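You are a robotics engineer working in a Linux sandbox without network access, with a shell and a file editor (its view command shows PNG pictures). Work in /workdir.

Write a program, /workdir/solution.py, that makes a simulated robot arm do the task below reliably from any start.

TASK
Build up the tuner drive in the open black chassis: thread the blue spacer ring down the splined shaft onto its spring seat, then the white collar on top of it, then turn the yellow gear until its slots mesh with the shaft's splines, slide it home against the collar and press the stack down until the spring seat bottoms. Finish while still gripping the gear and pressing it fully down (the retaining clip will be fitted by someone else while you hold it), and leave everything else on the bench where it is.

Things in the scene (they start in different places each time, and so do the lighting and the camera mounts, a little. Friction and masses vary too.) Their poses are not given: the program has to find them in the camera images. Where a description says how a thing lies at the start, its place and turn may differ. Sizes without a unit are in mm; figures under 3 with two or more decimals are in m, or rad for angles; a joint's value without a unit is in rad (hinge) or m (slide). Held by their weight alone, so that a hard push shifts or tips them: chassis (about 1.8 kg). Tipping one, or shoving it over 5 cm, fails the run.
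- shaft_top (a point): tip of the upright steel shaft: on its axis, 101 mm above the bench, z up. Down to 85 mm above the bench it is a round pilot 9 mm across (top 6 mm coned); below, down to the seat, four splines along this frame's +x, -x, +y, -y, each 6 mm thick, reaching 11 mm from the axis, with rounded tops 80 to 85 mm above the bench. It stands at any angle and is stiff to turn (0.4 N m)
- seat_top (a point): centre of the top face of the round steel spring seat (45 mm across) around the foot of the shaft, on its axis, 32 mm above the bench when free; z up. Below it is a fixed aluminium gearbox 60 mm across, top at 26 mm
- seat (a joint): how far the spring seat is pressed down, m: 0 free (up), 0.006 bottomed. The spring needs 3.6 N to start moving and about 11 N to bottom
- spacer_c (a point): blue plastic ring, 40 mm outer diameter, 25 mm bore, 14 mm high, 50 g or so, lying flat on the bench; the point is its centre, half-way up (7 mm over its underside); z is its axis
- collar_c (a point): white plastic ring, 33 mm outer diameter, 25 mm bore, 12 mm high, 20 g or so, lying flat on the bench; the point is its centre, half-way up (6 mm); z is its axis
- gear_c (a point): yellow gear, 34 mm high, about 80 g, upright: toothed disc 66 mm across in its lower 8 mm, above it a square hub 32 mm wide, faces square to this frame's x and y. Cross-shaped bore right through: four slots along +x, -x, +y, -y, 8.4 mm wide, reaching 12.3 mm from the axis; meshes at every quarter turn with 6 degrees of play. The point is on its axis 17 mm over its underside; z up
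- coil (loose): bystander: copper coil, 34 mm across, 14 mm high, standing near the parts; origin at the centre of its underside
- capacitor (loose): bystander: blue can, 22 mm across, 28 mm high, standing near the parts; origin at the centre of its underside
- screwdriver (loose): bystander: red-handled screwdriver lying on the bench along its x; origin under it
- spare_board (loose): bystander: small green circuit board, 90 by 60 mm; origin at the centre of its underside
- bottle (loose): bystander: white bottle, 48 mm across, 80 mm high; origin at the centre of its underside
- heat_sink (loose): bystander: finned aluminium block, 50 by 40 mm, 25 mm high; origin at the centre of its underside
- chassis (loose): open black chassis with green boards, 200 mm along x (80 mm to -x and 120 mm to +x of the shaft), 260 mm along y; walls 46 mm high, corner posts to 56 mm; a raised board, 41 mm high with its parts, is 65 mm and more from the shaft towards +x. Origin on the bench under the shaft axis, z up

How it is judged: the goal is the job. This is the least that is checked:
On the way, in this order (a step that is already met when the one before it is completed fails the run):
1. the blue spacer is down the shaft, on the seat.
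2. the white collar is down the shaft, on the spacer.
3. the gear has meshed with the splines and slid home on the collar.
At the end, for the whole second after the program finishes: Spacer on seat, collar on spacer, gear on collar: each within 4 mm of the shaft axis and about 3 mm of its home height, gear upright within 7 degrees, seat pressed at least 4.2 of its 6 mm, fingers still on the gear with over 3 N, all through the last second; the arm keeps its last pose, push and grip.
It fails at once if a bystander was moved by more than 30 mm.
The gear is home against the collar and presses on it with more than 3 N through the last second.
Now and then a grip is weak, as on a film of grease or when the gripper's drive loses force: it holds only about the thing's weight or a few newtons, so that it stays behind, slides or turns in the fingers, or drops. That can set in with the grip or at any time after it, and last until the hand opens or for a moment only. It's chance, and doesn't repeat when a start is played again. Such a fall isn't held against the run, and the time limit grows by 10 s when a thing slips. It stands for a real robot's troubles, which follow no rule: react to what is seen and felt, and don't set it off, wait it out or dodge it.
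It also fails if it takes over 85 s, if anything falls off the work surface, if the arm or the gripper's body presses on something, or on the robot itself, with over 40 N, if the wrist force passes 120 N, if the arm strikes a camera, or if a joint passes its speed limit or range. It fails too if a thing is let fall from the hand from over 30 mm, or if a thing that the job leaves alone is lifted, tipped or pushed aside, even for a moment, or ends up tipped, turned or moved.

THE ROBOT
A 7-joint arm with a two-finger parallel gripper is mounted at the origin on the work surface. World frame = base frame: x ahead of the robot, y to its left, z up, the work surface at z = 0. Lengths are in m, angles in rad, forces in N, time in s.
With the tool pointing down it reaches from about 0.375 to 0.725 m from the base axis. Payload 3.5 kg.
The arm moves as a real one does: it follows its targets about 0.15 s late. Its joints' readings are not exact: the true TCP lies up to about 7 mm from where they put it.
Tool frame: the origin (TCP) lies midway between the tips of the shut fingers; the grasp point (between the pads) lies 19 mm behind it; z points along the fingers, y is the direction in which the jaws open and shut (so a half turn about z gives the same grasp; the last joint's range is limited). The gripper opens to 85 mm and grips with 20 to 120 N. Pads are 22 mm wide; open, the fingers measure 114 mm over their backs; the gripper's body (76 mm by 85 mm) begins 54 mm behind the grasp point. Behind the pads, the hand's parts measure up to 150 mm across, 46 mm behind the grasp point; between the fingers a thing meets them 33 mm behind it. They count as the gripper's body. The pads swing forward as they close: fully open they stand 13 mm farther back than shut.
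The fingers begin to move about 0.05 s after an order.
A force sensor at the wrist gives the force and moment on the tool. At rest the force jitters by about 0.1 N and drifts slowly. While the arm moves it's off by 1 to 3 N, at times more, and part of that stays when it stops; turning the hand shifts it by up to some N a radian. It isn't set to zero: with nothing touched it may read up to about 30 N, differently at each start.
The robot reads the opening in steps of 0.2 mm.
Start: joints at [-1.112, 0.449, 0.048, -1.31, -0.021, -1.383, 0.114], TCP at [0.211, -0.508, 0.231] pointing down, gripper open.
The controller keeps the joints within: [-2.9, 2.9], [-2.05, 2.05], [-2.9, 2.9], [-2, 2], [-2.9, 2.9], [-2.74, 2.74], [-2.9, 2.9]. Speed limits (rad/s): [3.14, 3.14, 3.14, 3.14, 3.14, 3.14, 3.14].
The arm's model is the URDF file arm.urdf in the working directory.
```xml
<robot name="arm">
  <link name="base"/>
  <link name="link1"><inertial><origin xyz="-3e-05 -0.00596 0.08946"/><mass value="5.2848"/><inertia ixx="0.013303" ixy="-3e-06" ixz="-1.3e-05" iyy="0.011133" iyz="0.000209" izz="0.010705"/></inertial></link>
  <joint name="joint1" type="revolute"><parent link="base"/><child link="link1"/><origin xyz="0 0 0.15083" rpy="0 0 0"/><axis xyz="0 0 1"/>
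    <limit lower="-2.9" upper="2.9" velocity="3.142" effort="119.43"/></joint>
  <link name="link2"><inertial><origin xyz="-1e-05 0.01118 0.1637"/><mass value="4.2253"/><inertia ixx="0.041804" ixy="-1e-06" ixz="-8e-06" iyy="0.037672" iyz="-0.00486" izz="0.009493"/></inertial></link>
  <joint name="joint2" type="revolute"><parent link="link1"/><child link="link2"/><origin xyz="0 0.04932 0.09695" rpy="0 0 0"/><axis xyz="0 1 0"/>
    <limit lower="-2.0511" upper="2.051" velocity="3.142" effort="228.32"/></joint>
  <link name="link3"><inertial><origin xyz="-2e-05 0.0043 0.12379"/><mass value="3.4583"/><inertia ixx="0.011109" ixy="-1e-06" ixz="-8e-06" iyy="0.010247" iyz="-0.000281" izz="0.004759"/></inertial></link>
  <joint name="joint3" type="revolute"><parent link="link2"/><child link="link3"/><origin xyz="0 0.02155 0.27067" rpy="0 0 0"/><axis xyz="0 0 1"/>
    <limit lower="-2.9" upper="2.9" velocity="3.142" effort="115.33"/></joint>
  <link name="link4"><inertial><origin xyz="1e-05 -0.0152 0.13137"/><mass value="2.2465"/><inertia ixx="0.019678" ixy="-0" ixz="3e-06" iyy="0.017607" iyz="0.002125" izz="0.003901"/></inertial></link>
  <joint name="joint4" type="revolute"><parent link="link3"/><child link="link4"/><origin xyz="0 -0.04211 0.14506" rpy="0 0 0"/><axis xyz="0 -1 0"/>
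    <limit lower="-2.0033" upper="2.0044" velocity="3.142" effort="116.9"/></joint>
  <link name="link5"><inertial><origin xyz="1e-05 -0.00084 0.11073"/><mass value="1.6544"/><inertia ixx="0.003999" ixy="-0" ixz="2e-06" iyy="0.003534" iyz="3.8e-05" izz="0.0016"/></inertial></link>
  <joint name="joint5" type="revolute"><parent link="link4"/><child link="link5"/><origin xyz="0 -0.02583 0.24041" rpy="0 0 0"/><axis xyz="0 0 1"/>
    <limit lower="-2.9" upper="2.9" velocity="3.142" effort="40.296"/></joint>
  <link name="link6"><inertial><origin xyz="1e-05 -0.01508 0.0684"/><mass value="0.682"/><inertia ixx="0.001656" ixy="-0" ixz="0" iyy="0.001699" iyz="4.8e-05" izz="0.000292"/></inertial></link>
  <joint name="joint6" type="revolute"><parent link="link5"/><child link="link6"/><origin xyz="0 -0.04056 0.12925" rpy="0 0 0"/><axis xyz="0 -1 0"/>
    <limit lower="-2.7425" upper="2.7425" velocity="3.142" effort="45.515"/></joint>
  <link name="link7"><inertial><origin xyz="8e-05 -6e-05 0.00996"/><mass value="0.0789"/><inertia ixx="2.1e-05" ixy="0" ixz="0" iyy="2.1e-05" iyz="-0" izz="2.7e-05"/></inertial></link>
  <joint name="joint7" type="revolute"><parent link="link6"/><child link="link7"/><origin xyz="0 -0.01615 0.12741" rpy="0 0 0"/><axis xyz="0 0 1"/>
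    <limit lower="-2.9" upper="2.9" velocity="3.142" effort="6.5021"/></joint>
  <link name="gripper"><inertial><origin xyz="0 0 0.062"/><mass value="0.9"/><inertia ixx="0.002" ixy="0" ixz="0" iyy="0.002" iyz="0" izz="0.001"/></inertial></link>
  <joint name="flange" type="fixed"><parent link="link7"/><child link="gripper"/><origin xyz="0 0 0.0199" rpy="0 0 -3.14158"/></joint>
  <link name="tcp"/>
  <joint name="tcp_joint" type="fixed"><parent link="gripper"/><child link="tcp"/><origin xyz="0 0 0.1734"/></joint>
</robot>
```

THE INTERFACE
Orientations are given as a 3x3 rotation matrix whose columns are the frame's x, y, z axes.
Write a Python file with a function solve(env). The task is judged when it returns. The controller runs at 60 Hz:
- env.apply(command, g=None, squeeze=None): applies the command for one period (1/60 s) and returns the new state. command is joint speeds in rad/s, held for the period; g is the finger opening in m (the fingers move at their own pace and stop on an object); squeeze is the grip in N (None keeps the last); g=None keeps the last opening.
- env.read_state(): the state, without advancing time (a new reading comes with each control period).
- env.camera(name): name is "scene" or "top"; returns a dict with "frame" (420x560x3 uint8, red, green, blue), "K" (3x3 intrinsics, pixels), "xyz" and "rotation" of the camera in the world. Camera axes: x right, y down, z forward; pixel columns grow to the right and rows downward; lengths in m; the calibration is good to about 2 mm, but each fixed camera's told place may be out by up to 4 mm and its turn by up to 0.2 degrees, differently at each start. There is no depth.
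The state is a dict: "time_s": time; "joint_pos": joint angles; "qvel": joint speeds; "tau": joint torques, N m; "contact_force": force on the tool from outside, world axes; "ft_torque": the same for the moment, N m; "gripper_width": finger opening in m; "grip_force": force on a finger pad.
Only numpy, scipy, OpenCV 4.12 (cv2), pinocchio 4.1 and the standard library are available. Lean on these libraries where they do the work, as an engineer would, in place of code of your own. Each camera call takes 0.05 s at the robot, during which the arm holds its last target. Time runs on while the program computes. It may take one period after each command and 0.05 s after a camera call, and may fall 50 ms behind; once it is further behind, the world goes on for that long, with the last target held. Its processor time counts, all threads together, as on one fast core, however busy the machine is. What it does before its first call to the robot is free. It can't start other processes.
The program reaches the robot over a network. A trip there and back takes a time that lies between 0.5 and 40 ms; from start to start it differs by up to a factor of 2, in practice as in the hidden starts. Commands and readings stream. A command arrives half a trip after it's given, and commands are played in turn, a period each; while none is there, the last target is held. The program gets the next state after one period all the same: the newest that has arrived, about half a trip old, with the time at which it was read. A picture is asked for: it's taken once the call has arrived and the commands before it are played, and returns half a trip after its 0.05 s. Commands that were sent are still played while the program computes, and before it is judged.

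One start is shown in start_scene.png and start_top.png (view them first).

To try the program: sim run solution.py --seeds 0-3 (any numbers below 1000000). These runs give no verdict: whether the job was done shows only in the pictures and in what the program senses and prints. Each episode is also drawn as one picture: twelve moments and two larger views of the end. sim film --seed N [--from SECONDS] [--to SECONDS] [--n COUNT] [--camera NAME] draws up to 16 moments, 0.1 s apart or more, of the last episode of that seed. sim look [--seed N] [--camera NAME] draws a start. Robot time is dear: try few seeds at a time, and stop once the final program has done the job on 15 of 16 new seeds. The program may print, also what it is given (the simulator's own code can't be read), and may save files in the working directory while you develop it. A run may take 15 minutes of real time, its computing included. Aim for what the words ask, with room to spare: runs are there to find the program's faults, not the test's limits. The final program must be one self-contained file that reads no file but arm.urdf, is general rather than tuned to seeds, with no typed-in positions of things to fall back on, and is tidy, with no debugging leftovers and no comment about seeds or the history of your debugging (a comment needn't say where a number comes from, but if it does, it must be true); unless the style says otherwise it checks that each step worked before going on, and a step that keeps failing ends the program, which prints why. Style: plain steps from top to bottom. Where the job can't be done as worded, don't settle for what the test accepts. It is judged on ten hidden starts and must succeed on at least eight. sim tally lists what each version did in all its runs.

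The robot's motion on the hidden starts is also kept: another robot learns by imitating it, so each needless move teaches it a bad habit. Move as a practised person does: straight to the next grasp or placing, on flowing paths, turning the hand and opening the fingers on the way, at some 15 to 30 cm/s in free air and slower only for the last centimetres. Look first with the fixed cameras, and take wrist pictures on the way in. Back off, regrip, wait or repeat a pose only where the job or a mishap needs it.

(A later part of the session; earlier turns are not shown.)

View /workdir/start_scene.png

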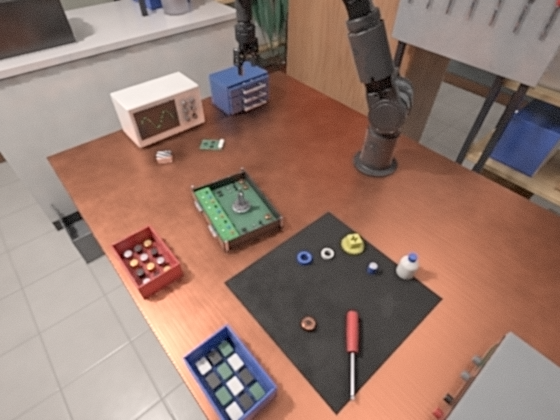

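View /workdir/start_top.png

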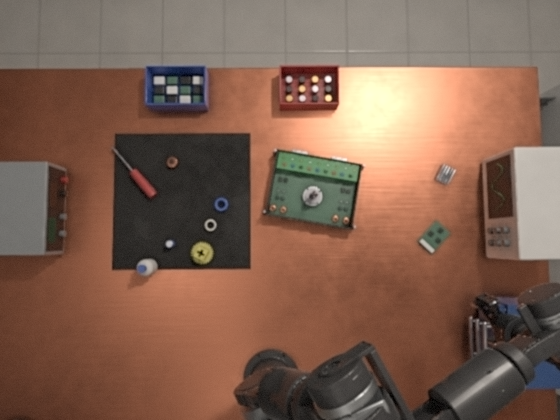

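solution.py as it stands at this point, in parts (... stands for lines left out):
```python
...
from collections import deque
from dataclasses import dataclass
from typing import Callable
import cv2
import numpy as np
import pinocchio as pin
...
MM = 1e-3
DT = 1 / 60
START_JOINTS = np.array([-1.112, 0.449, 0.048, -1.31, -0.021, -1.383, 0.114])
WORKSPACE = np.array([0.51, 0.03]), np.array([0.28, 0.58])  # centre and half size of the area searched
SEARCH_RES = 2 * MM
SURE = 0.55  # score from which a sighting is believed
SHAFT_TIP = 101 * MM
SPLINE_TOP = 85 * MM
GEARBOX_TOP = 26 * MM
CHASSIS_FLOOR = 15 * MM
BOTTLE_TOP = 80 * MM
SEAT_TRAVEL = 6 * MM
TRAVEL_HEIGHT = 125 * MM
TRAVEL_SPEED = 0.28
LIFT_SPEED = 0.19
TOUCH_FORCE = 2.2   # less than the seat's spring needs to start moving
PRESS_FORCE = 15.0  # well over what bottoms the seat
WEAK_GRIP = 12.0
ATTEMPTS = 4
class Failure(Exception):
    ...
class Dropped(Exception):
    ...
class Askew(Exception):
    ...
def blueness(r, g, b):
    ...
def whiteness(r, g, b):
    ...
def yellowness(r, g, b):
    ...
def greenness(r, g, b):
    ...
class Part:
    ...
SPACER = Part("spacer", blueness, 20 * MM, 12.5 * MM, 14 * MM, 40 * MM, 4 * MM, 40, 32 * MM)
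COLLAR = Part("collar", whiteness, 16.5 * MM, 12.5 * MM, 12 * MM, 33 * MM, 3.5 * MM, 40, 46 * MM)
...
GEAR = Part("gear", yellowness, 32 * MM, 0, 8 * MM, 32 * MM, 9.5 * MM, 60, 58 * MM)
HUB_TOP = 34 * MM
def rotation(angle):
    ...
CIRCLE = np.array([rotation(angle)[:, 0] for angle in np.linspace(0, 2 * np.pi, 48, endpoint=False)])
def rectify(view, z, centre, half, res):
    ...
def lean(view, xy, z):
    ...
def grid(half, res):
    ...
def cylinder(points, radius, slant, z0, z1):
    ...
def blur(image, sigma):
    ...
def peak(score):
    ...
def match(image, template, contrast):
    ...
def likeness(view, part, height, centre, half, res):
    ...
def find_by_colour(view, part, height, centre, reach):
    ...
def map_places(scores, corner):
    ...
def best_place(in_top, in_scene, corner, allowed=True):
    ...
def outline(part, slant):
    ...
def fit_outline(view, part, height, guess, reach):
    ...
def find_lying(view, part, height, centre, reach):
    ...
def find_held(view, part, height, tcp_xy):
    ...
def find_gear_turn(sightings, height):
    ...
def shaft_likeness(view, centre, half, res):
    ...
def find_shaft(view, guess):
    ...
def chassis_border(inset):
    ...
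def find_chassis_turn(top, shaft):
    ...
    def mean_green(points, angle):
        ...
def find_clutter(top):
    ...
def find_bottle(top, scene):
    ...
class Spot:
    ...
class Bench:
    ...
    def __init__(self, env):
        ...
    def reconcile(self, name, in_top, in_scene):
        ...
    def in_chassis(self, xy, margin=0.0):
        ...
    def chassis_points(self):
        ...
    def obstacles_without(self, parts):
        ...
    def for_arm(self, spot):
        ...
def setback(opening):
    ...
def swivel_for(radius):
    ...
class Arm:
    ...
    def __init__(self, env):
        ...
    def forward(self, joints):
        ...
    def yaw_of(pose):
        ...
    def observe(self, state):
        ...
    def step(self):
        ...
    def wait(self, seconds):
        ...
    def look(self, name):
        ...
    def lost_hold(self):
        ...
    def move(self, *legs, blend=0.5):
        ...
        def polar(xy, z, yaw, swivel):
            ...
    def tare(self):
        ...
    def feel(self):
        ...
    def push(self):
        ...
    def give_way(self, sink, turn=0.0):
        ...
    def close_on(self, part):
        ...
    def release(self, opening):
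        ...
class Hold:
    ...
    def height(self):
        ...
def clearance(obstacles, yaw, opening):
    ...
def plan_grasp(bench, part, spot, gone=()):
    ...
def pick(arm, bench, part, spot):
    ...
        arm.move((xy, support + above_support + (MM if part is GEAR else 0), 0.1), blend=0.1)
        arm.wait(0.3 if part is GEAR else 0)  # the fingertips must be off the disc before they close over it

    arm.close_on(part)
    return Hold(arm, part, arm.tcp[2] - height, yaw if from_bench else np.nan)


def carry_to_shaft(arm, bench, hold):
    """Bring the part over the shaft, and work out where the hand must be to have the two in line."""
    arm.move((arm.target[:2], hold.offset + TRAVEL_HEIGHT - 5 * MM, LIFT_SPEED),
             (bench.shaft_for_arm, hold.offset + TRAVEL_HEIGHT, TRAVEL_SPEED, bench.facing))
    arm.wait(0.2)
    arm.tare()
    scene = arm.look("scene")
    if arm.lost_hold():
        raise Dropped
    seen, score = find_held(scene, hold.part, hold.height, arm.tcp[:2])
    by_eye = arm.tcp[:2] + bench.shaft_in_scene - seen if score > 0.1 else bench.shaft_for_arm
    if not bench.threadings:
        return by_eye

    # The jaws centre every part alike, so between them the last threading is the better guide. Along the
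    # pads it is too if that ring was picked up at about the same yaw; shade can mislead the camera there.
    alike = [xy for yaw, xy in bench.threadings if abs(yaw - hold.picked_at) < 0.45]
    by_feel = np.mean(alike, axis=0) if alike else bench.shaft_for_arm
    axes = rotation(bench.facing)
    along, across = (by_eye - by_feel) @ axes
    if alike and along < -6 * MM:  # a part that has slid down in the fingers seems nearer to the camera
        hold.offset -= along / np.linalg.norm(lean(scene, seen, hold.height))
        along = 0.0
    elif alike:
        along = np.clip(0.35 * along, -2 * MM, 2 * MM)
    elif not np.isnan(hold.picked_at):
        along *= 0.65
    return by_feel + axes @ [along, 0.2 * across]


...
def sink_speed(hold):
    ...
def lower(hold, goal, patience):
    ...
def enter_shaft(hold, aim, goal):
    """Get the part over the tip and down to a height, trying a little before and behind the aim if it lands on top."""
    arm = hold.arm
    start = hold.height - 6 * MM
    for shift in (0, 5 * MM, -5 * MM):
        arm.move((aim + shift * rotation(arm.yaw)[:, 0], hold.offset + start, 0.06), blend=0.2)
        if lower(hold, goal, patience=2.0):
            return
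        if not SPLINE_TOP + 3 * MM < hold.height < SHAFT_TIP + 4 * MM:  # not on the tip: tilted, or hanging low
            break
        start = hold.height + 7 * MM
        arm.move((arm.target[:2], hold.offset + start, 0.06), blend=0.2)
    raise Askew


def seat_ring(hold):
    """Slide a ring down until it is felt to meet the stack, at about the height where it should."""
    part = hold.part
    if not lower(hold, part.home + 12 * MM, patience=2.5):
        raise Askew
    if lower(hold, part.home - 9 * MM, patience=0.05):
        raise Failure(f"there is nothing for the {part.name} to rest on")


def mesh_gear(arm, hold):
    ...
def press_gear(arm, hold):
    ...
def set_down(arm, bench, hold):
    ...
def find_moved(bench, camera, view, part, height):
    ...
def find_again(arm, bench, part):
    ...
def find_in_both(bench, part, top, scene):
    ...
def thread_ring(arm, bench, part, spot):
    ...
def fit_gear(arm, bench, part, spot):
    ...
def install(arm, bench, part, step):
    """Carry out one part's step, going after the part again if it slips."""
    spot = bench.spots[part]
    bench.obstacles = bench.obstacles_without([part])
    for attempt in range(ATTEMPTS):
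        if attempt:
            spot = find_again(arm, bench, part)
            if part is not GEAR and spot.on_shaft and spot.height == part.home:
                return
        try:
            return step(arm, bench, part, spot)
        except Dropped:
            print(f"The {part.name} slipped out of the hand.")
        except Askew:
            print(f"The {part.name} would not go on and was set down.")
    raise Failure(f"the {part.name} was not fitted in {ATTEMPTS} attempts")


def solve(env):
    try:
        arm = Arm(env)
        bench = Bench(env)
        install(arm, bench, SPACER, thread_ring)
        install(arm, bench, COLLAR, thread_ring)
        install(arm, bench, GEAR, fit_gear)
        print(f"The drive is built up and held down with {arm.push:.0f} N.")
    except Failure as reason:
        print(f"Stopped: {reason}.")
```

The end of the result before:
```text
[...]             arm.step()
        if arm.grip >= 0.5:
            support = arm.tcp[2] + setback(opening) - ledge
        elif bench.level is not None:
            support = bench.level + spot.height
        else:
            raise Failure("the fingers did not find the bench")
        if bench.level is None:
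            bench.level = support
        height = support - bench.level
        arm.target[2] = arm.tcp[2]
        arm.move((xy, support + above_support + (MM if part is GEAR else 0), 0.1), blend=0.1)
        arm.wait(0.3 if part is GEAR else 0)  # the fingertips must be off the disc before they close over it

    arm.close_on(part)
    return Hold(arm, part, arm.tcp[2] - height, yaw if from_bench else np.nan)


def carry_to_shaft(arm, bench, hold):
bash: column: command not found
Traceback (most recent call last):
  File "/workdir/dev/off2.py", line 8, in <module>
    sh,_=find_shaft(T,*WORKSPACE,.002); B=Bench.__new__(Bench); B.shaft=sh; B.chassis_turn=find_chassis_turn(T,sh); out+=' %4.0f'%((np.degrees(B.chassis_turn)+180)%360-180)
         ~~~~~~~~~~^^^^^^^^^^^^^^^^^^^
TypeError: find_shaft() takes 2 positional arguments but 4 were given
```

```bash
cd /workdir; python - <<'E'
s=open('solution.py').read()
def rep(a,b,new):
    global s
    i=s.index(a); j=s.index(b,i); s=s[:i]+new+s[j:]
def sub(a,b):
    global s
    assert a in s,a
    s=s.replace(a,b)
rep("def pick(","def carry_to_shaft",'''def touch_down(arm, lowest):
    """Lower the open hand until a fingertip touches; the TCP's height then, or None if nothing is met."""
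    while arm.grip < 0.5:
        if arm.tcp[2] < lowest:
            return None
        arm.target[2] -= 15 * MM * DT
        arm.step()
    arm.target[2] = arm.tcp[2]
    return arm.tcp[2]


def pick(arm, bench, part, spot):
    yaw, opening = plan_grasp(bench, part, spot)
    arm.opening = opening
    xy, height = bench.for_arm(spot), spot.height
    from_bench = height == 0
    if np.linalg.norm(xy - arm.target[:2]) < 25 * MM and abs(yaw - arm.yaw) < 0.4:
        approach = [(xy, arm.target[2], LIFT_SPEED, yaw)]
    else:
        approach = [(arm.target[:2], max(arm.target[2], TRAVEL_HEIGHT + 10 * MM), LIFT_SPEED),
                    (xy, TRAVEL_HEIGHT, TRAVEL_SPEED, yaw)]
    grasp = part.fingertips - setback(part.width)  # of the TCP, over the part's underside

    if bench.level is not None and (from_bench or (spot.on_shaft and part is not GEAR)):
        arm.move(*approach, (xy, bench.level + height + grasp, LIFT_SPEED))
        arm.wait(0.12)
        arm.tare()
    else:
        # The height is in doubt: feel for what the part lies on, or for the gear's disc.
        touch = (part.rim if part is GEAR else 0) - setback(opening)
        expected = (bench.level or 0) + height + touch
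        arm.move(*approach, (xy, expected + (9 if from_bench else 18) * MM, LIFT_SPEED))
        if spot.on_shaft:
            arm.wait(0.25)
            arm.tare()
        touched = touch_down(arm, expected - 10 * MM)
        if bench.level is None:
            if touched is None:
                raise Failure("the fingers did not find the bench")
            bench.level = touched - touch
        elif touched is not None:
            height = touched - touch - bench.level
        arm.move((xy, bench.level + height + grasp, 0.1), blend=0.1)
        if part is GEAR:  # the fingertips must be off the disc before they close over it
            arm.wait(0.3)

    arm.close_on(part)
    return Hold(arm, part, arm.tcp[2] - height, yaw if from_bench else np.nan)


''')
sub("along < -6 * MM","along < -7 * MM")
sub("""                raise Askew
            return
    raise Failure("the pressing""","""                raise Askew
            print(f"The gear is home at {hold.height / MM:.1f} mm; the stack gave {(unloaded - hold.height) / MM:.1f} mm "
                  f"and is held down with {push:.0f} N, gripping with {arm.grip:.0f} N.")
            return
    raise Failure("the pressing""")
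sub("""        print(f"The drive is built up and held down with {arm.push:.0f} N.")\n""","")
sub("""        raise Failure(f"there is nothing for the {part.name} to rest on")
""","""        raise Failure(f"there is nothing for the {part.name} to rest on")
    print(f"The {part.name} is down at {hold.height / MM:.1f} mm.")
""")
sub("""height == part.home:
                return""","""height == part.home:
                print(f"The {part.name} has fallen into place.")
                return""")
open('solution.py','w').write(s)
E
cat solution.py; awk 'length>125' solution.py
```

```text
"""Build up the tuner drive: spacer, collar and gear go down the splined shaft.

The two fixed cameras find the parts and the shaft. Neither they nor the arm are exact enough
for threading, so the fingertips feel for the bench at the first grasp, the scene camera compares
each held part with the shaft just above it, and the hand gives way to side forces on the way down.
Lengths are in m. The "height" of a part is that of its underside above the bench.
"""
from collections import deque
from dataclasses import dataclass
from typing import Callable

import cv2
import numpy as np
import pinocchio as pin

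cv2.setNumThreads(1)

MM = 1e-3
DT = 1 / 60
START_JOINTS = np.array([-1.112, 0.449, 0.048, -1.31, -0.021, -1.383, 0.114])
WORKSPACE = np.array([0.51, 0.03]), np.array([0.28, 0.58])  # centre and half size of the area searched
SEARCH_RES = 2 * MM
SURE = 0.55  # score from which a sighting is believed

SHAFT_TIP = 101 * MM
SPLINE_TOP = 85 * MM
GEARBOX_TOP = 26 * MM
CHASSIS_FLOOR = 15 * MM
BOTTLE_TOP = 80 * MM
SEAT_TRAVEL = 6 * MM

TRAVEL_HEIGHT = 125 * MM
TRAVEL_SPEED = 0.28
LIFT_SPEED = 0.19
TOUCH_FORCE = 2.2   # less than the seat's spring needs to start moving
PRESS_FORCE = 15.0  # well over what bottoms the seat
WEAK_GRIP = 12.0
ATTEMPTS = 4


class Failure(Exception):
    """The job cannot go on."""


class Dropped(Exception):
    """The part is not in the hand."""


class Askew(Exception):
    """The part is in the hand, but will not go on the way it is held."""


# ---------------------------------------------------------------- parts

def blueness(r, g, b):
    return (b - g) / 40


def whiteness(r, g, b):
    return (np.minimum(r, b) - 0.25 * np.abs(r - b)) / 120


def yellowness(r, g, b):
    return (g - 0.35 * r - 0.65 * b - np.clip(g - r, 0, None)) / 22


def greenness(r, g, b):
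    return np.clip((g - (r + b) / 2) / (g + 10) + 0.05, 0, 0.25) / 0.25


@dataclass(frozen=True)
class Part:
    name: str
    colour: Callable
    radius: float      # of the ring, or half-way up the gear's teeth
    bore: float        # radius of a ring's bore
    rim: float         # thickness of the ring or the toothed disc
    width: float       # between the pads
    fingertips: float  # how far above the underside the fingertips hold it
    squeeze: float
    home: float        # height in the stack, with the seat free


SPACER = Part("spacer", blueness, 20 * MM, 12.5 * MM, 14 * MM, 40 * MM, 4 * MM, 40, 32 * MM)
COLLAR = Part("collar", whiteness, 16.5 * MM, 12.5 * MM, 12 * MM, 33 * MM, 3.5 * MM, 40, 46 * MM)
# The fingertips sit just over the gear's disc, so that they can bear on it when pressing.
GEAR = Part("gear", yellowness, 32 * MM, 0, 8 * MM, 32 * MM, 9.5 * MM, 60, 58 * MM)
HUB_TOP = 34 * MM


# ---------------------------------------------------------------- vision

def rotation(angle):
    c, s = np.cos(angle), np.sin(angle)
    return np.array([[c, -s], [s, c]])


CIRCLE = np.array([rotation(angle)[:, 0] for angle in np.linspace(0, 2 * np.pi, 48, endpoint=False)])


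def rectify(view, z, centre, half, res):
    """The picture as a map of the plane at height z (rows along x), and the place of its first pixel."""
    n = np.round(np.broadcast_to(half, 2) / res).astype(int)
    corner = centre - n * res
    plane = np.array([[0, res, corner[0]], [res, 0, corner[1]], [0, 0, z]]) - np.outer(view["xyz"], [0, 0, 1])
    smooth = cv2.INTER_CUBIC if res < 1.5 * MM else cv2.INTER_LINEAR
    image = cv2.warpPerspective(view["frame"].astype(np.float32), view["K"] @ view["rotation"].T @ plane,
                                (2 * n[1] + 1, 2 * n[0] + 1), flags=smooth | cv2.WARP_INVERSE_MAP,
                                borderMode=cv2.BORDER_REPLICATE)
    return np.clip(image, 0, 255), corner


def lean(view, xy, z):
    """How far a point seems to move sideways in a rectified picture, per unit that it rises."""
    return (xy - view["xyz"][:2]) / (view["xyz"][2] - z)


def grid(half, res):
    steps = np.arange(-round(half / res), round(half / res) + 1) * res
    return np.stack(np.meshgrid(steps, steps, indexing="ij"), -1)


def cylinder(points, radius, slant, z0, z1):
    """Which points are covered by an upright cylinder that spans z0 to z1 above the rectified plane."""
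    foot, axis = slant * z0, slant * (z1 - z0)
    along = np.clip((points - foot) @ axis / (axis @ axis + 1e-12), 0, 1)
    return np.linalg.norm(points - foot - along[..., None] * axis, axis=-1) < radius


def blur(image, sigma):
    return cv2.GaussianBlur(image.astype(np.float32), (0, 0), sigma)


def peak(score):
    index = np.unravel_index(np.argmax(score), score.shape)
    return np.array(index), float(score[index])


def match(image, template, contrast):
    """How well a template fits at each pixel, up to 1; patterns fainter than `contrast` are marked down."""
    n = template.shape[0] // 2
    padded = cv2.copyMakeBorder(image, n, n, n, n, cv2.BORDER_REPLICATE)
    pattern = template - template.mean()
    strength = cv2.matchTemplate(padded, pattern, cv2.TM_CCORR) / (pattern ** 2).sum()
    return cv2.matchTemplate(padded, template, cv2.TM_CCOEFF_NORMED) * np.clip(strength / contrast, 0, 1)


def likeness(view, part, height, centre, half, res):
    """A map of how much each place looks like the part at a given height, and the place of its first pixel."""
    image, corner = rectify(view, height + part.rim, centre, half, res)
    # Keeping only patches no larger than the part removes glare and the edge of the mat.
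    size = 2 * round({SPACER: 32, COLLAR: 20, GEAR: 42}[part] * MM / res) + 1
    colour = cv2.morphologyEx(blur(part.colour(*cv2.split(image)), MM / res), cv2.MORPH_TOPHAT, np.ones((size, size)))
    points, slant = grid(part.radius + 10 * MM, res), lean(view, centre, height)
    shape = cylinder(points, part.radius, slant, -part.rim, 0)
    if part is GEAR:
        shape |= cylinder(points, 18 * MM, slant, 0, HUB_TOP - part.rim)
    else:
        shape &= ~(cylinder(points, part.bore, slant, 0, 0) & cylinder(points, part.bore, slant, -part.rim, -part.rim))
    softness = 2.5 * MM if part is COLLAR else 5 * MM  # the cameras resolve colour less well than brightness
    return match(colour, blur(shape, softness / res), 1.0), corner


def find_by_colour(view, part, height, centre, reach):
    """Place and score of the best likeness within `reach` of a place."""
    scores, corner = likeness(view, part, height, centre, reach + part.radius + 10 * MM, MM)
    margin = round(part.radius / MM) + 10
    index, score = peak(scores[margin:-margin, margin:-margin])
    return corner + (index + margin) * MM, score


def map_places(scores, corner):
    return corner + np.stack(np.indices(scores.shape), -1) * SEARCH_RES


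def best_place(in_top, in_scene, corner, allowed=True):
    """Best place in two maps of the workspace, allowing for the cameras' disagreement."""
    slack = np.ones((15, 15))
    total = np.maximum(in_top + cv2.dilate(in_scene, slack) * 0.9, in_scene + cv2.dilate(in_top, slack) * 0.9)
    return corner + peak(total * allowed)[0] * SEARCH_RES


def outline(part, slant):
    """Points and normals of a part's visible outline, in the plane of the top of its rim."""
    normals = CIRCLE
    near = (normals @ slant < 0)[:, None]
    outer = part.radius * normals - near * slant * part.rim
    if part is GEAR:
        shown = ~cylinder(outer, 24 * MM, slant, 0, HUB_TOP - part.rim)
        return outer[shown], normals[shown]
    inner = part.bore * normals - ~near * slant * part.rim
    shown = np.maximum(np.linalg.norm(inner, axis=1), np.linalg.norm(inner + slant * part.rim, axis=1)) < part.bore + 1e-6
    return np.r_[outer, inner[shown]], np.r_[normals, normals[shown]]


def fit_outline(view, part, height, guess, reach):
    """The place within `reach` of the guess at which the part's outline lies on the strongest edges."""
    res = 0.5 * MM
    points, normals = outline(part, lean(view, guess, height))
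    image, corner = rectify(view, height + part.rim, guess, np.abs(points).max() + reach + 3 * MM, res)
    image = blur(image, 1.5)
    along_x, along_y = cv2.Sobel(image, -1, 0, 1), cv2.Sobel(image, -1, 1, 0)
    k, score = round(reach / res), 0
    for (i, j), normal in zip(np.round((guess + points - corner) / res).astype(int), normals):
        window = np.s_[i - k:i + k + 1, j - k:j + k + 1]
        score = score + np.sqrt(np.linalg.norm(along_x[window] * normal[0] + along_y[window] * normal[1], axis=-1))
    return guess + (peak(blur(score, 1))[0] - k) * res


def find_lying(view, part, height, centre, reach):
    """Place and score of a part that lies free at a given height, within `reach` of a place."""
    xy, score = find_by_colour(view, part, height, centre, reach)
    if part is GEAR:  # its shaded side pulls the colour off centre
        xy = fit_outline(view, part, height, xy, 3 * MM)
    return xy, score


def find_held(view, part, height, tcp_xy):
    """Place and score of a part between the fingers: the mean of what its colour and its outline say."""
    xy, score = find_by_colour(view, part, height, tcp_xy, 26 * MM)
    if part is GEAR:  # the fingers hide the far half of the disc, which makes it seem nearer
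        slant = lean(view, xy, height)
        xy = xy + 8 * MM * slant / np.linalg.norm(slant)
    return (xy + fit_outline(view, part, height, xy, 3.5 * MM)) / 2, score


def find_gear_turn(sightings, height):
    """Direction of the gear's slots (modulo a quarter turn) from (view, place) pairs."""
    angles = np.radians(np.arange(0, 90, 3))
    hubs = [rectify(view, height + HUB_TOP, xy, 22 * MM, MM)[0][..., :2].mean(-1) for view, xy in sightings]
    scores = []
    for angle in angles:
        offsets = np.abs(grid(17 * MM, MM) @ rotation(angle))
        top = blur((offsets.min(-1) > 4.2 * MM) | (offsets.max(-1) > 12.3 * MM), 1.5)[3:-3, 3:-3]
        scores.append(sum(cv2.matchTemplate(hub, top, cv2.TM_CCOEFF_NORMED).max() for hub in hubs))
    return angles[np.argmax(scores)]


def shaft_likeness(view, centre, half, res):
    """A map like `likeness` for the shaft: with its gearbox it makes a gap in the green of the board."""
    image, corner = rectify(view, GEARBOX_TOP, centre, half, res)
    points, slant = grid(42 * MM, res), lean(view, centre, GEARBOX_TOP)
    metal = (cylinder(points, 30 * MM, slant, CHASSIS_FLOOR - GEARBOX_TOP, 0)
             | cylinder(points, 9 * MM, slant, 0, SPLINE_TOP - GEARBOX_TOP))
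    return match(greenness(*cv2.split(image)), blur(~metal, 4 * MM / res), 0.4), corner


def find_shaft(view, guess):
    res = 0.5 * MM
    scores, corner = shaft_likeness(view, guess, 60 * MM, res)
    index, score = peak(scores)
    return corner + index * res, score


def chassis_border(inset):
    """Points along the chassis' walls, moved inwards by `inset`, in the chassis' frame."""
    x0, x1, y = -80 * MM + inset, 120 * MM - inset, 130 * MM - inset
    corners = np.array([[x0, -y], [x1, -y], [x1, y], [x0, y], [x0, -y]])
    return np.vstack([np.linspace(a, b, 50) for a, b in zip(corners, corners[1:])])


def find_chassis_turn(top, shaft):
    """The turn about the shaft that puts green inside the chassis' walls and none outside."""
    res = 2 * MM
    image, corner = rectify(top, 30 * MM, shaft, 0.21, res)
    green = greenness(*cv2.split(image))
    inside, outside = chassis_border(12 * MM), chassis_border(-6 * MM)

    def mean_green(points, angle):
        return green[tuple(np.round((shaft + points @ rotation(angle).T - corner) / res).astype(int).T)].mean()

    return max(np.radians(np.arange(0, 360, 2)), key=lambda a: mean_green(inside, a) - mean_green(outside, a))


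def find_clutter(top):
    """Points (x, y, height) on everything that stands out from the bench and the mat, taken to be as high as the gear."""
    res = 3 * MM
    image, corner = rectify(top, 14 * MM, *WORKSPACE, res)
    r, g, b = cv2.split(image)
    ground = cv2.medianBlur(image.astype(np.uint8), 45).astype(np.float32) + 1
    shade = np.clip((image * ground).sum(-1) / (ground ** 2).sum(-1), 0, 1.15)[..., None]
    things = (np.linalg.norm(image - shade * ground, axis=-1) > 28) & (image.max(-1) > 70)
    things |= (r > 1.7 * g) & (b > 0.85 * g) & (r > 70)  # a red handle differs little from the wood
    things = cv2.morphologyEx(things.astype(np.uint8), cv2.MORPH_OPEN, np.ones((2, 2)))
    places = corner + np.argwhere(things) * res
    return np.c_[places, np.full(len(places), HUB_TOP)]


def find_bottle(top, scene):
    """Points (x, y, height) around the one tall bystander, found by its blue cap."""
    res = SEARCH_RES
    cap = blur(np.linalg.norm(grid(26 * MM, res), axis=-1) < 11 * MM, 5 * MM / res)
    maps = []
    for view in (top, scene):
        image, corner = rectify(view, BOTTLE_TOP, *WORKSPACE, res)
        maps.append(match(blueness(*cv2.split(image)), cap, 0.7))
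    xy = corner + peak(maps[0] + cv2.dilate(maps[1], np.ones((15, 15))))[0] * res
    return np.c_[xy + 24 * MM * CIRCLE, np.full(len(CIRCLE), BOTTLE_TOP)]


@dataclass
class Spot:
    """Where a part lies, as the top camera has it."""
    xy: np.ndarray
    height: float = 0.0
    turn: float = 0.0       # of the gear
    on_shaft: bool = False


class Bench:
    """What is known of the bench. Places are as the top camera has them, unless named otherwise."""

    def __init__(self, env):
        top, scene = env.camera("top"), env.camera("scene")
        self.first_views = {"top": top, "scene": scene}

        (in_top, corner), (in_scene, _) = (shaft_likeness(view, *WORKSPACE, SEARCH_RES) for view in (top, scene))
        rough = best_place(in_top, in_scene, corner)
        shaft = find_shaft(top, rough), find_shaft(scene, rough)
        self.shaft = shaft[0][0] if shaft[0][1] > SURE else rough
        self.chassis_turn = find_chassis_turn(top, self.shaft)

        open_bench = ~self.in_chassis(map_places(in_top, corner), 5 * MM)
        sightings = {}
        for part in (SPACER, COLLAR, GEAR):
            maps = [likeness(view, part, 0, *WORKSPACE, SEARCH_RES)[0] for view in (top, scene)]
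            rough = best_place(*maps, corner, open_bench)
            sightings[part] = [find_lying(view, part, 0, rough, 18 * MM) for view in (top, scene)]

        # Glare can blind one camera to a thing; what both see gives the offset between them.
        offsets = [b - a for (a, a_score), (b, b_score) in (*sightings.values(), shaft) if min(a_score, b_score) > SURE]
        if not offsets:
            raise Failure("the cameras do not see any one thing in common")
        self.scene_offset = np.median(offsets, axis=0)
        self.shaft, self.shaft_in_scene = self.reconcile("shaft", *shaft)
        self.spots = {}
        for part, sighting in sightings.items():
            xy, xy_in_scene = self.reconcile(part.name, *sighting)
            self.spots[part] = Spot(xy, turn=find_gear_turn([(top, xy), (scene, xy_in_scene)], 0) if part is GEAR else 0)

        clutter = find_clutter(top)
        self.obstacles = np.vstack([clutter[~self.in_chassis(clutter[:, :2])], self.chassis_points(),
< truncated lines 343-580 >
...gains room outside the fingers but loses it inside.
    options = [(min(clearance(obstacles, yaw, part.width + spare), spare - 10 * MM), yaw, spare)
               for yaw in yaws for spare in (26 * MM, 20 * MM, 14 * MM)]
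    room, yaw, spare = max(options, key=lambda option: option[0] - 2 * MM * abs(option[1] - preferred))
    if room < -3 * MM:
        raise Failure(f"there is no room for the fingers around the {part.name}")
    return yaw, part.width + spare


def touch_down(arm, lowest):
    """Lower the open hand until a fingertip touches; the TCP's height then, or None if nothing is met."""
    while arm.grip < 0.5:
        if arm.tcp[2] < lowest:
            return None
        arm.target[2] -= 15 * MM * DT
        arm.step()
    arm.target[2] = arm.tcp[2]
    return arm.tcp[2]


def pick(arm, bench, part, spot):
    yaw, opening = plan_grasp(bench, part, spot)
    arm.opening = opening
    xy, height = bench.for_arm(spot), spot.height
    from_bench = height == 0
    if np.linalg.norm(xy - arm.target[:2]) < 25 * MM and abs(yaw - arm.yaw) < 0.4:
        approach = [(xy, arm.target[2], LIFT_SPEED, yaw)]
    else:
        approach = [(arm.target[:2], max(arm.target[2], TRAVEL_HEIGHT + 10 * MM), LIFT_SPEED),
                    (xy, TRAVEL_HEIGHT, TRAVEL_SPEED, yaw)]
    grasp = part.fingertips - setback(part.width)  # of the TCP, over the part's underside

    if bench.level is not None and (from_bench or (spot.on_shaft and part is not GEAR)):
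        arm.move(*approach, (xy, bench.level + height + grasp, LIFT_SPEED))
        arm.wait(0.12)
        arm.tare()
    else:
        # The height is in doubt: feel for what the part lies on, or for the gear's disc.
        touch = (part.rim if part is GEAR else 0) - setback(opening)
        expected = (bench.level or 0) + height + touch
        arm.move(*approach, (xy, expected + (9 if from_bench else 18) * MM, LIFT_SPEED))
        if spot.on_shaft:
            arm.wait(0.25)
            arm.tare()
        touched = touch_down(arm, expected - 10 * MM)
        if bench.level is None:
            if touched is None:
                raise Failure("the fingers did not find the bench")
            bench.level = touched - touch
        elif touched is not None:
            height = touched - touch - bench.level
        arm.move((xy, bench.level + height + grasp, 0.1), blend=0.1)
        if part is GEAR:  # the fingertips must be off the disc before they close over it
            arm.wait(0.3)

    arm.close_on(part)
    return Hold(arm, part, arm.tcp[2] - height, yaw if from_bench else np.nan)


def carry_to_shaft(arm, bench, hold):
    """Bring the part over the shaft, and work out where the hand must be to have the two in line."""
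    arm.move((arm.target[:2], hold.offset + TRAVEL_HEIGHT - 5 * MM, LIFT_SPEED),
             (bench.shaft_for_arm, hold.offset + TRAVEL_HEIGHT, TRAVEL_SPEED, bench.facing))
    arm.wait(0.2)
    arm.tare()
    scene = arm.look("scene")
    if arm.lost_hold():
        raise Dropped
    seen, score = find_held(scene, hold.part, hold.height, arm.tcp[:2])
    by_eye = arm.tcp[:2] + bench.shaft_in_scene - seen if score > 0.1 else bench.shaft_for_arm
    if not bench.threadings:
        return by_eye

    # The jaws centre every part alike, so between them the last threading is the better guide. Along the
    # pads it is too if that ring was picked up at about the same yaw; shade can mislead the camera there.
    alike = [xy for yaw, xy in bench.threadings if abs(yaw - hold.picked_at) < 0.45]
    by_feel = np.mean(alike, axis=0) if alike else bench.shaft_for_arm
    axes = rotation(bench.facing)
    along, across = (by_eye - by_feel) @ axes
    if alike and along < -7 * MM:  # a part that has slid down in the fingers seems nearer to the camera
        hold.offset -= along / np.linalg.norm(lean(scene, seen, hold.height))
        along = 0.0
    elif alike:
        along = np.clip(0.35 * along, -2 * MM, 2 * MM)
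    elif not np.isnan(hold.picked_at):
        along *= 0.65
    return by_feel + axes @ [along, 0.2 * across]


# ---------------------------------------------------------------- threading

def sink_speed(hold):
    """Slow where the part may meet something: the tip, the tops of the splines and the stack."""
    height = hold.arm.target[2] - hold.offset
    home = hold.part.home / MM
    return MM * np.interp(height / MM, [home + 5, home + 12, 72, 79, 87, 92, 104, 112], [14, 50, 50, 13, 13, 22, 22, 45])


def lower(hold, goal, patience):
    """Lower the part to a height. False if it is held up for `patience` seconds on the way."""
    arm, blocked = hold.arm, 0.0
    while hold.height > goal:
        push = arm.push
        blocked = blocked + DT if push > TOUCH_FORCE else 0.0
        if blocked > patience:
            return False
        if push <= TOUCH_FORCE:
            sink = sink_speed(hold)
        elif push > 13:
            sink = -min((push - 13) * 2 * MM, 20 * MM)
        else:  # let it find its way sideways first, then lean on it a little more
            sink = 5 * MM if blocked > 0.4 and push < 8 else 0.0
        arm.give_way(sink)
    return True


def enter_shaft(hold, aim, goal):
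    """Get the part over the tip and down to a height, trying a little before and behind the aim if it lands on top."""
    arm = hold.arm
    start = hold.height - 6 * MM
    for shift in (0, 5 * MM, -5 * MM):
        arm.move((aim + shift * rotation(arm.yaw)[:, 0], hold.offset + start, 0.06), blend=0.2)
        if lower(hold, goal, patience=2.0):
            return
        if not SPLINE_TOP + 3 * MM < hold.height < SHAFT_TIP + 4 * MM:  # not on the tip: tilted, or hanging low
            break
        start = hold.height + 7 * MM
        arm.move((arm.target[:2], hold.offset + start, 0.06), blend=0.2)
    raise Askew


def seat_ring(hold):
    """Slide a ring down until it is felt to meet the stack, at about the height where it should."""
    part = hold.part
    if not lower(hold, part.home + 12 * MM, patience=2.5):
        raise Askew
    if lower(hold, part.home - 9 * MM, patience=0.05):
        raise Failure(f"there is nothing for the {part.name} to rest on")
    print(f"The {part.name} is down at {hold.height / MM:.1f} mm.")


def mesh_gear(arm, hold):
    """Lean the gear on the tops of the splines and turn it until it drops between them."""
    meshed = SPLINE_TOP - 9 * MM
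    if lower(hold, meshed, patience=0.15):
        return
    start, rate = arm.yaw, -0.45
    for _ in range(round(12 / DT)):
        if hold.height < meshed:
            return
        if arm.yaw < start - np.radians(110):  # past every slot: come back more slowly
            rate = 0.3
        elif rate > 0 and arm.yaw > start:
            break
        push = arm.push
        sink = np.interp(push, [2, 5, 11, 16], [10 * MM, 0, 0, -5 * MM])
        arm.give_way(sink, rate * np.interp(push, [2, 3.5], [0, 1]))
    raise Askew


def press_gear(arm, hold):
    """Slide the gear home and press until the seat has bottomed and force and grip hold steady."""
    if not lower(hold, GEAR.home + 10 * MM, patience=2.5):
        raise Askew
    bottomed = GEAR.home - SEAT_TRAVEL
    unloaded, steady, regrips = hold.height + 5 * MM, 0.0, 0
    for _ in range(round(8 / DT)):
        push = arm.push
        if push < TOUCH_FORCE:
            unloaded = hold.height
        sink = np.interp(push, [TOUCH_FORCE, 5, 9, PRESS_FORCE, PRESS_FORCE + 1, 30, 35], [1, 1, 0.4, 0.2, 0, 0, -0.3])
        arm.give_way(sink * (sink_speed(hold) if push < TOUCH_FORCE else 10 * MM))
        steady = steady + DT if push > PRESS_FORCE else 0.0
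        if hold.height < bottomed - 8 * MM:
            raise Failure("the gear goes down too far: a ring is missing from the stack")
        if arm.grip < WEAK_GRIP + push / 2:  # the pads' reading includes what bears on the fingertips
            if regrips == ATTEMPTS:
                raise Failure("the grip on the gear stays weak")
            arm.release(GEAR.width + 10 * MM)
            arm.close_on(GEAR)
            steady, regrips = 0.0, regrips + 1
        if steady > 0.5:
            # Only the seat's spring gives way by some millimetres and then stops; a jam does not.
            if unloaded - hold.height < 0.7 * SEAT_TRAVEL or hold.height > bottomed + 9 * MM:
                raise Askew
            print(f"The gear is home at {hold.height / MM:.1f} mm; the stack gave {(unloaded - hold.height) / MM:.1f} mm "
                  f"and is held down with {push:.0f} N, gripping with {arm.grip:.0f} N.")
            return
    raise Failure("the pressing force does not settle")


# ---------------------------------------------------------------- mishaps

def set_down(arm, bench, hold):
    """Put a badly held part back where it was found, so that it can be picked up afresh."""
    spot = bench.spots[hold.part]
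    yaw, opening = plan_grasp(bench, hold.part, spot)
    xy = bench.for_arm(spot)
    while hold.height < SHAFT_TIP:
        if arm.push < -12:
            raise Failure(f"the {hold.part.name} is stuck on the shaft")
        arm.give_way(-40 * MM)
    arm.move((arm.target[:2], hold.offset + TRAVEL_HEIGHT + 15 * MM, LIFT_SPEED),
             (xy, hold.offset + TRAVEL_HEIGHT, TRAVEL_SPEED, yaw), (xy, hold.offset + 28 * MM, LIFT_SPEED))
    arm.wait(0.2)
    arm.tare()
    while hold.height > 2 * MM and arm.push < TOUCH_FORCE:
        arm.give_way(18 * MM)
    arm.target[2] = arm.tcp[2]
    arm.release(opening)


def find_moved(bench, camera, view, part, height):
    """Place and score of a part anywhere in one view, discounting look-alikes that were there at the start."""
    scores, corner = likeness(view, part, height, *WORKSPACE, SEARCH_RES)
    before = cv2.dilate(likeness(bench.first_views[camera], part, height, *WORKSPACE, SEARCH_RES)[0], np.ones((5, 5)))
    before[np.linalg.norm(map_places(before, corner) - bench.spots[part].xy, axis=-1) < part.radius + 30 * MM] = 0
    index, score = peak(scores - np.where(before > 0.4, 0.6 * before, 0))
    return find_lying(view, part, height, corner + index * SEARCH_RES, 4 * MM)[0], score


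def find_again(arm, bench, part):
    """Find a part that has left the hand, once it has come to rest."""
    arm.release(max(arm.width, part.width + 14 * MM))
    arm.move((arm.target[:2], max(arm.target[2], TRAVEL_HEIGHT + 10 * MM), LIFT_SPEED))

    # On the open bench the scene camera sees it from under the hand.
    last = np.full(2, np.inf)
    for _ in range(6):
        scene = arm.look("scene")
        seen, score = find_moved(bench, "scene", scene, part, 0)
        if score < SURE or np.linalg.norm(seen - last) < 2.5 * MM:
            break
        last = seen
        arm.wait(0.1)
    xy = seen - bench.scene_offset
    sight_line = xy - np.outer([0, 50 * MM, SHAFT_TIP], lean(scene, xy, 0))
    if score > 0.75 and not bench.in_chassis(sight_line, part.radius).any():
        return Spot(xy, turn=find_gear_turn([(scene, seen)], 0) if part is GEAR else 0)

    # Anywhere else its height is unknown, which takes both cameras: swing out of their way.
    bearing = max(np.arctan2(arm.target[1], arm.target[0]) - 0.75, START_JOINTS[0])
    arm.move((0.5 * rotation(bearing)[:, 0], 0.23, TRAVEL_SPEED, bench.facing - 0.75))
    arm.wait(0.15)
    top, scene = arm.look("top"), arm.look("scene")
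    xy, height, on_shaft = find_in_both(bench, part, top, scene)
    return Spot(xy, height, find_gear_turn([(top, xy)], height) if part is GEAR else 0, on_shaft)


def find_in_both(bench, part, top, scene):
    """Place and height of a part, and whether it is on the shaft."""
    xy, score = find_moved(bench, "top", top, part, GEARBOX_TOP)
    slant = lean(top, xy, GEARBOX_TOP)

    # On the shaft it is either down on the stack or caught on the splines; the collar hardly shows against the steel.
    if score < SURE or np.linalg.norm(xy - slant * 35 * MM - bench.shaft) < 18 * MM:
        score, height = max((find_by_colour(scene, part, height, bench.shaft_in_scene, 6 * MM)[1], height)
                            for height in (part.home, SPLINE_TOP))
        if score < 0.2:
            raise Failure(f"the {part.name} was dropped and cannot be found lying flat")
        return bench.shaft, height, True

    if not bench.in_chassis(xy):
        return xy + slant * GEARBOX_TOP, 0, False

    # In the chassis, the scene camera looks for it along the top camera's line of sight.
    sightings = [(0.45, CHASSIS_FLOOR)]  # if the near wall hides it, it is on the floor
    for height in np.arange(CHASSIS_FLOOR, 60 * MM, 10 * MM):
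        expected = xy - slant * (height - GEARBOX_TOP) + bench.shaft_in_scene - bench.shaft
        seen, score = find_by_colour(scene, part, height, expected, 8 * MM)
        parting = lean(scene, expected, height) - slant
        sightings.append((score, height + (seen - expected) @ parting / (parting @ parting)))
    height = max(max(sightings)[1], CHASSIS_FLOOR)
    return xy - slant * (height - GEARBOX_TOP), height, False


# ---------------------------------------------------------------- the job

def thread_ring(arm, bench, part, spot):
    hold = pick(arm, bench, part, spot)
    try:
        if not spot.on_shaft:
            aim = carry_to_shaft(arm, bench, hold)
            enter_shaft(hold, aim, SPLINE_TOP - 10 * MM)
        seat_ring(hold)
    except Askew:
        set_down(arm, bench, hold)
        raise
    if not spot.on_shaft:
        bench.shaft_for_arm = arm.tcp[:2]
        bench.threadings.append((hold.picked_at, arm.tcp[:2]))
    arm.release(part.width + 18 * MM)


def fit_gear(arm, bench, part, spot):
    hold = pick(arm, bench, part, spot)
    try:
        if not spot.on_shaft:
            aim = carry_to_shaft(arm, bench, hold)
            enter_shaft(hold, aim, SPLINE_TOP + 7 * MM)
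        mesh_gear(arm, hold)
        press_gear(arm, hold)
    except Askew:
        set_down(arm, bench, hold)
        raise


def install(arm, bench, part, step):
    """Carry out one part's step, going after the part again if it slips."""
    spot = bench.spots[part]
    bench.obstacles = bench.obstacles_without([part])
    for attempt in range(ATTEMPTS):
        if attempt:
            spot = find_again(arm, bench, part)
            if part is not GEAR and spot.on_shaft and spot.height == part.home:
                print(f"The {part.name} has fallen into place.")
                return
        try:
            return step(arm, bench, part, spot)
        except Dropped:
            print(f"The {part.name} slipped out of the hand.")
        except Askew:
            print(f"The {part.name} would not go on and was set down.")
    raise Failure(f"the {part.name} was not fitted in {ATTEMPTS} attempts")


def solve(env):
    try:
        arm = Arm(env)
        bench = Bench(env)
        install(arm, bench, SPACER, thread_ring)
        install(arm, bench, COLLAR, thread_ring)
        install(arm, bench, GEAR, fit_gear)
    except Failure as reason:
        print(f"Stopped: {reason}.")
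```

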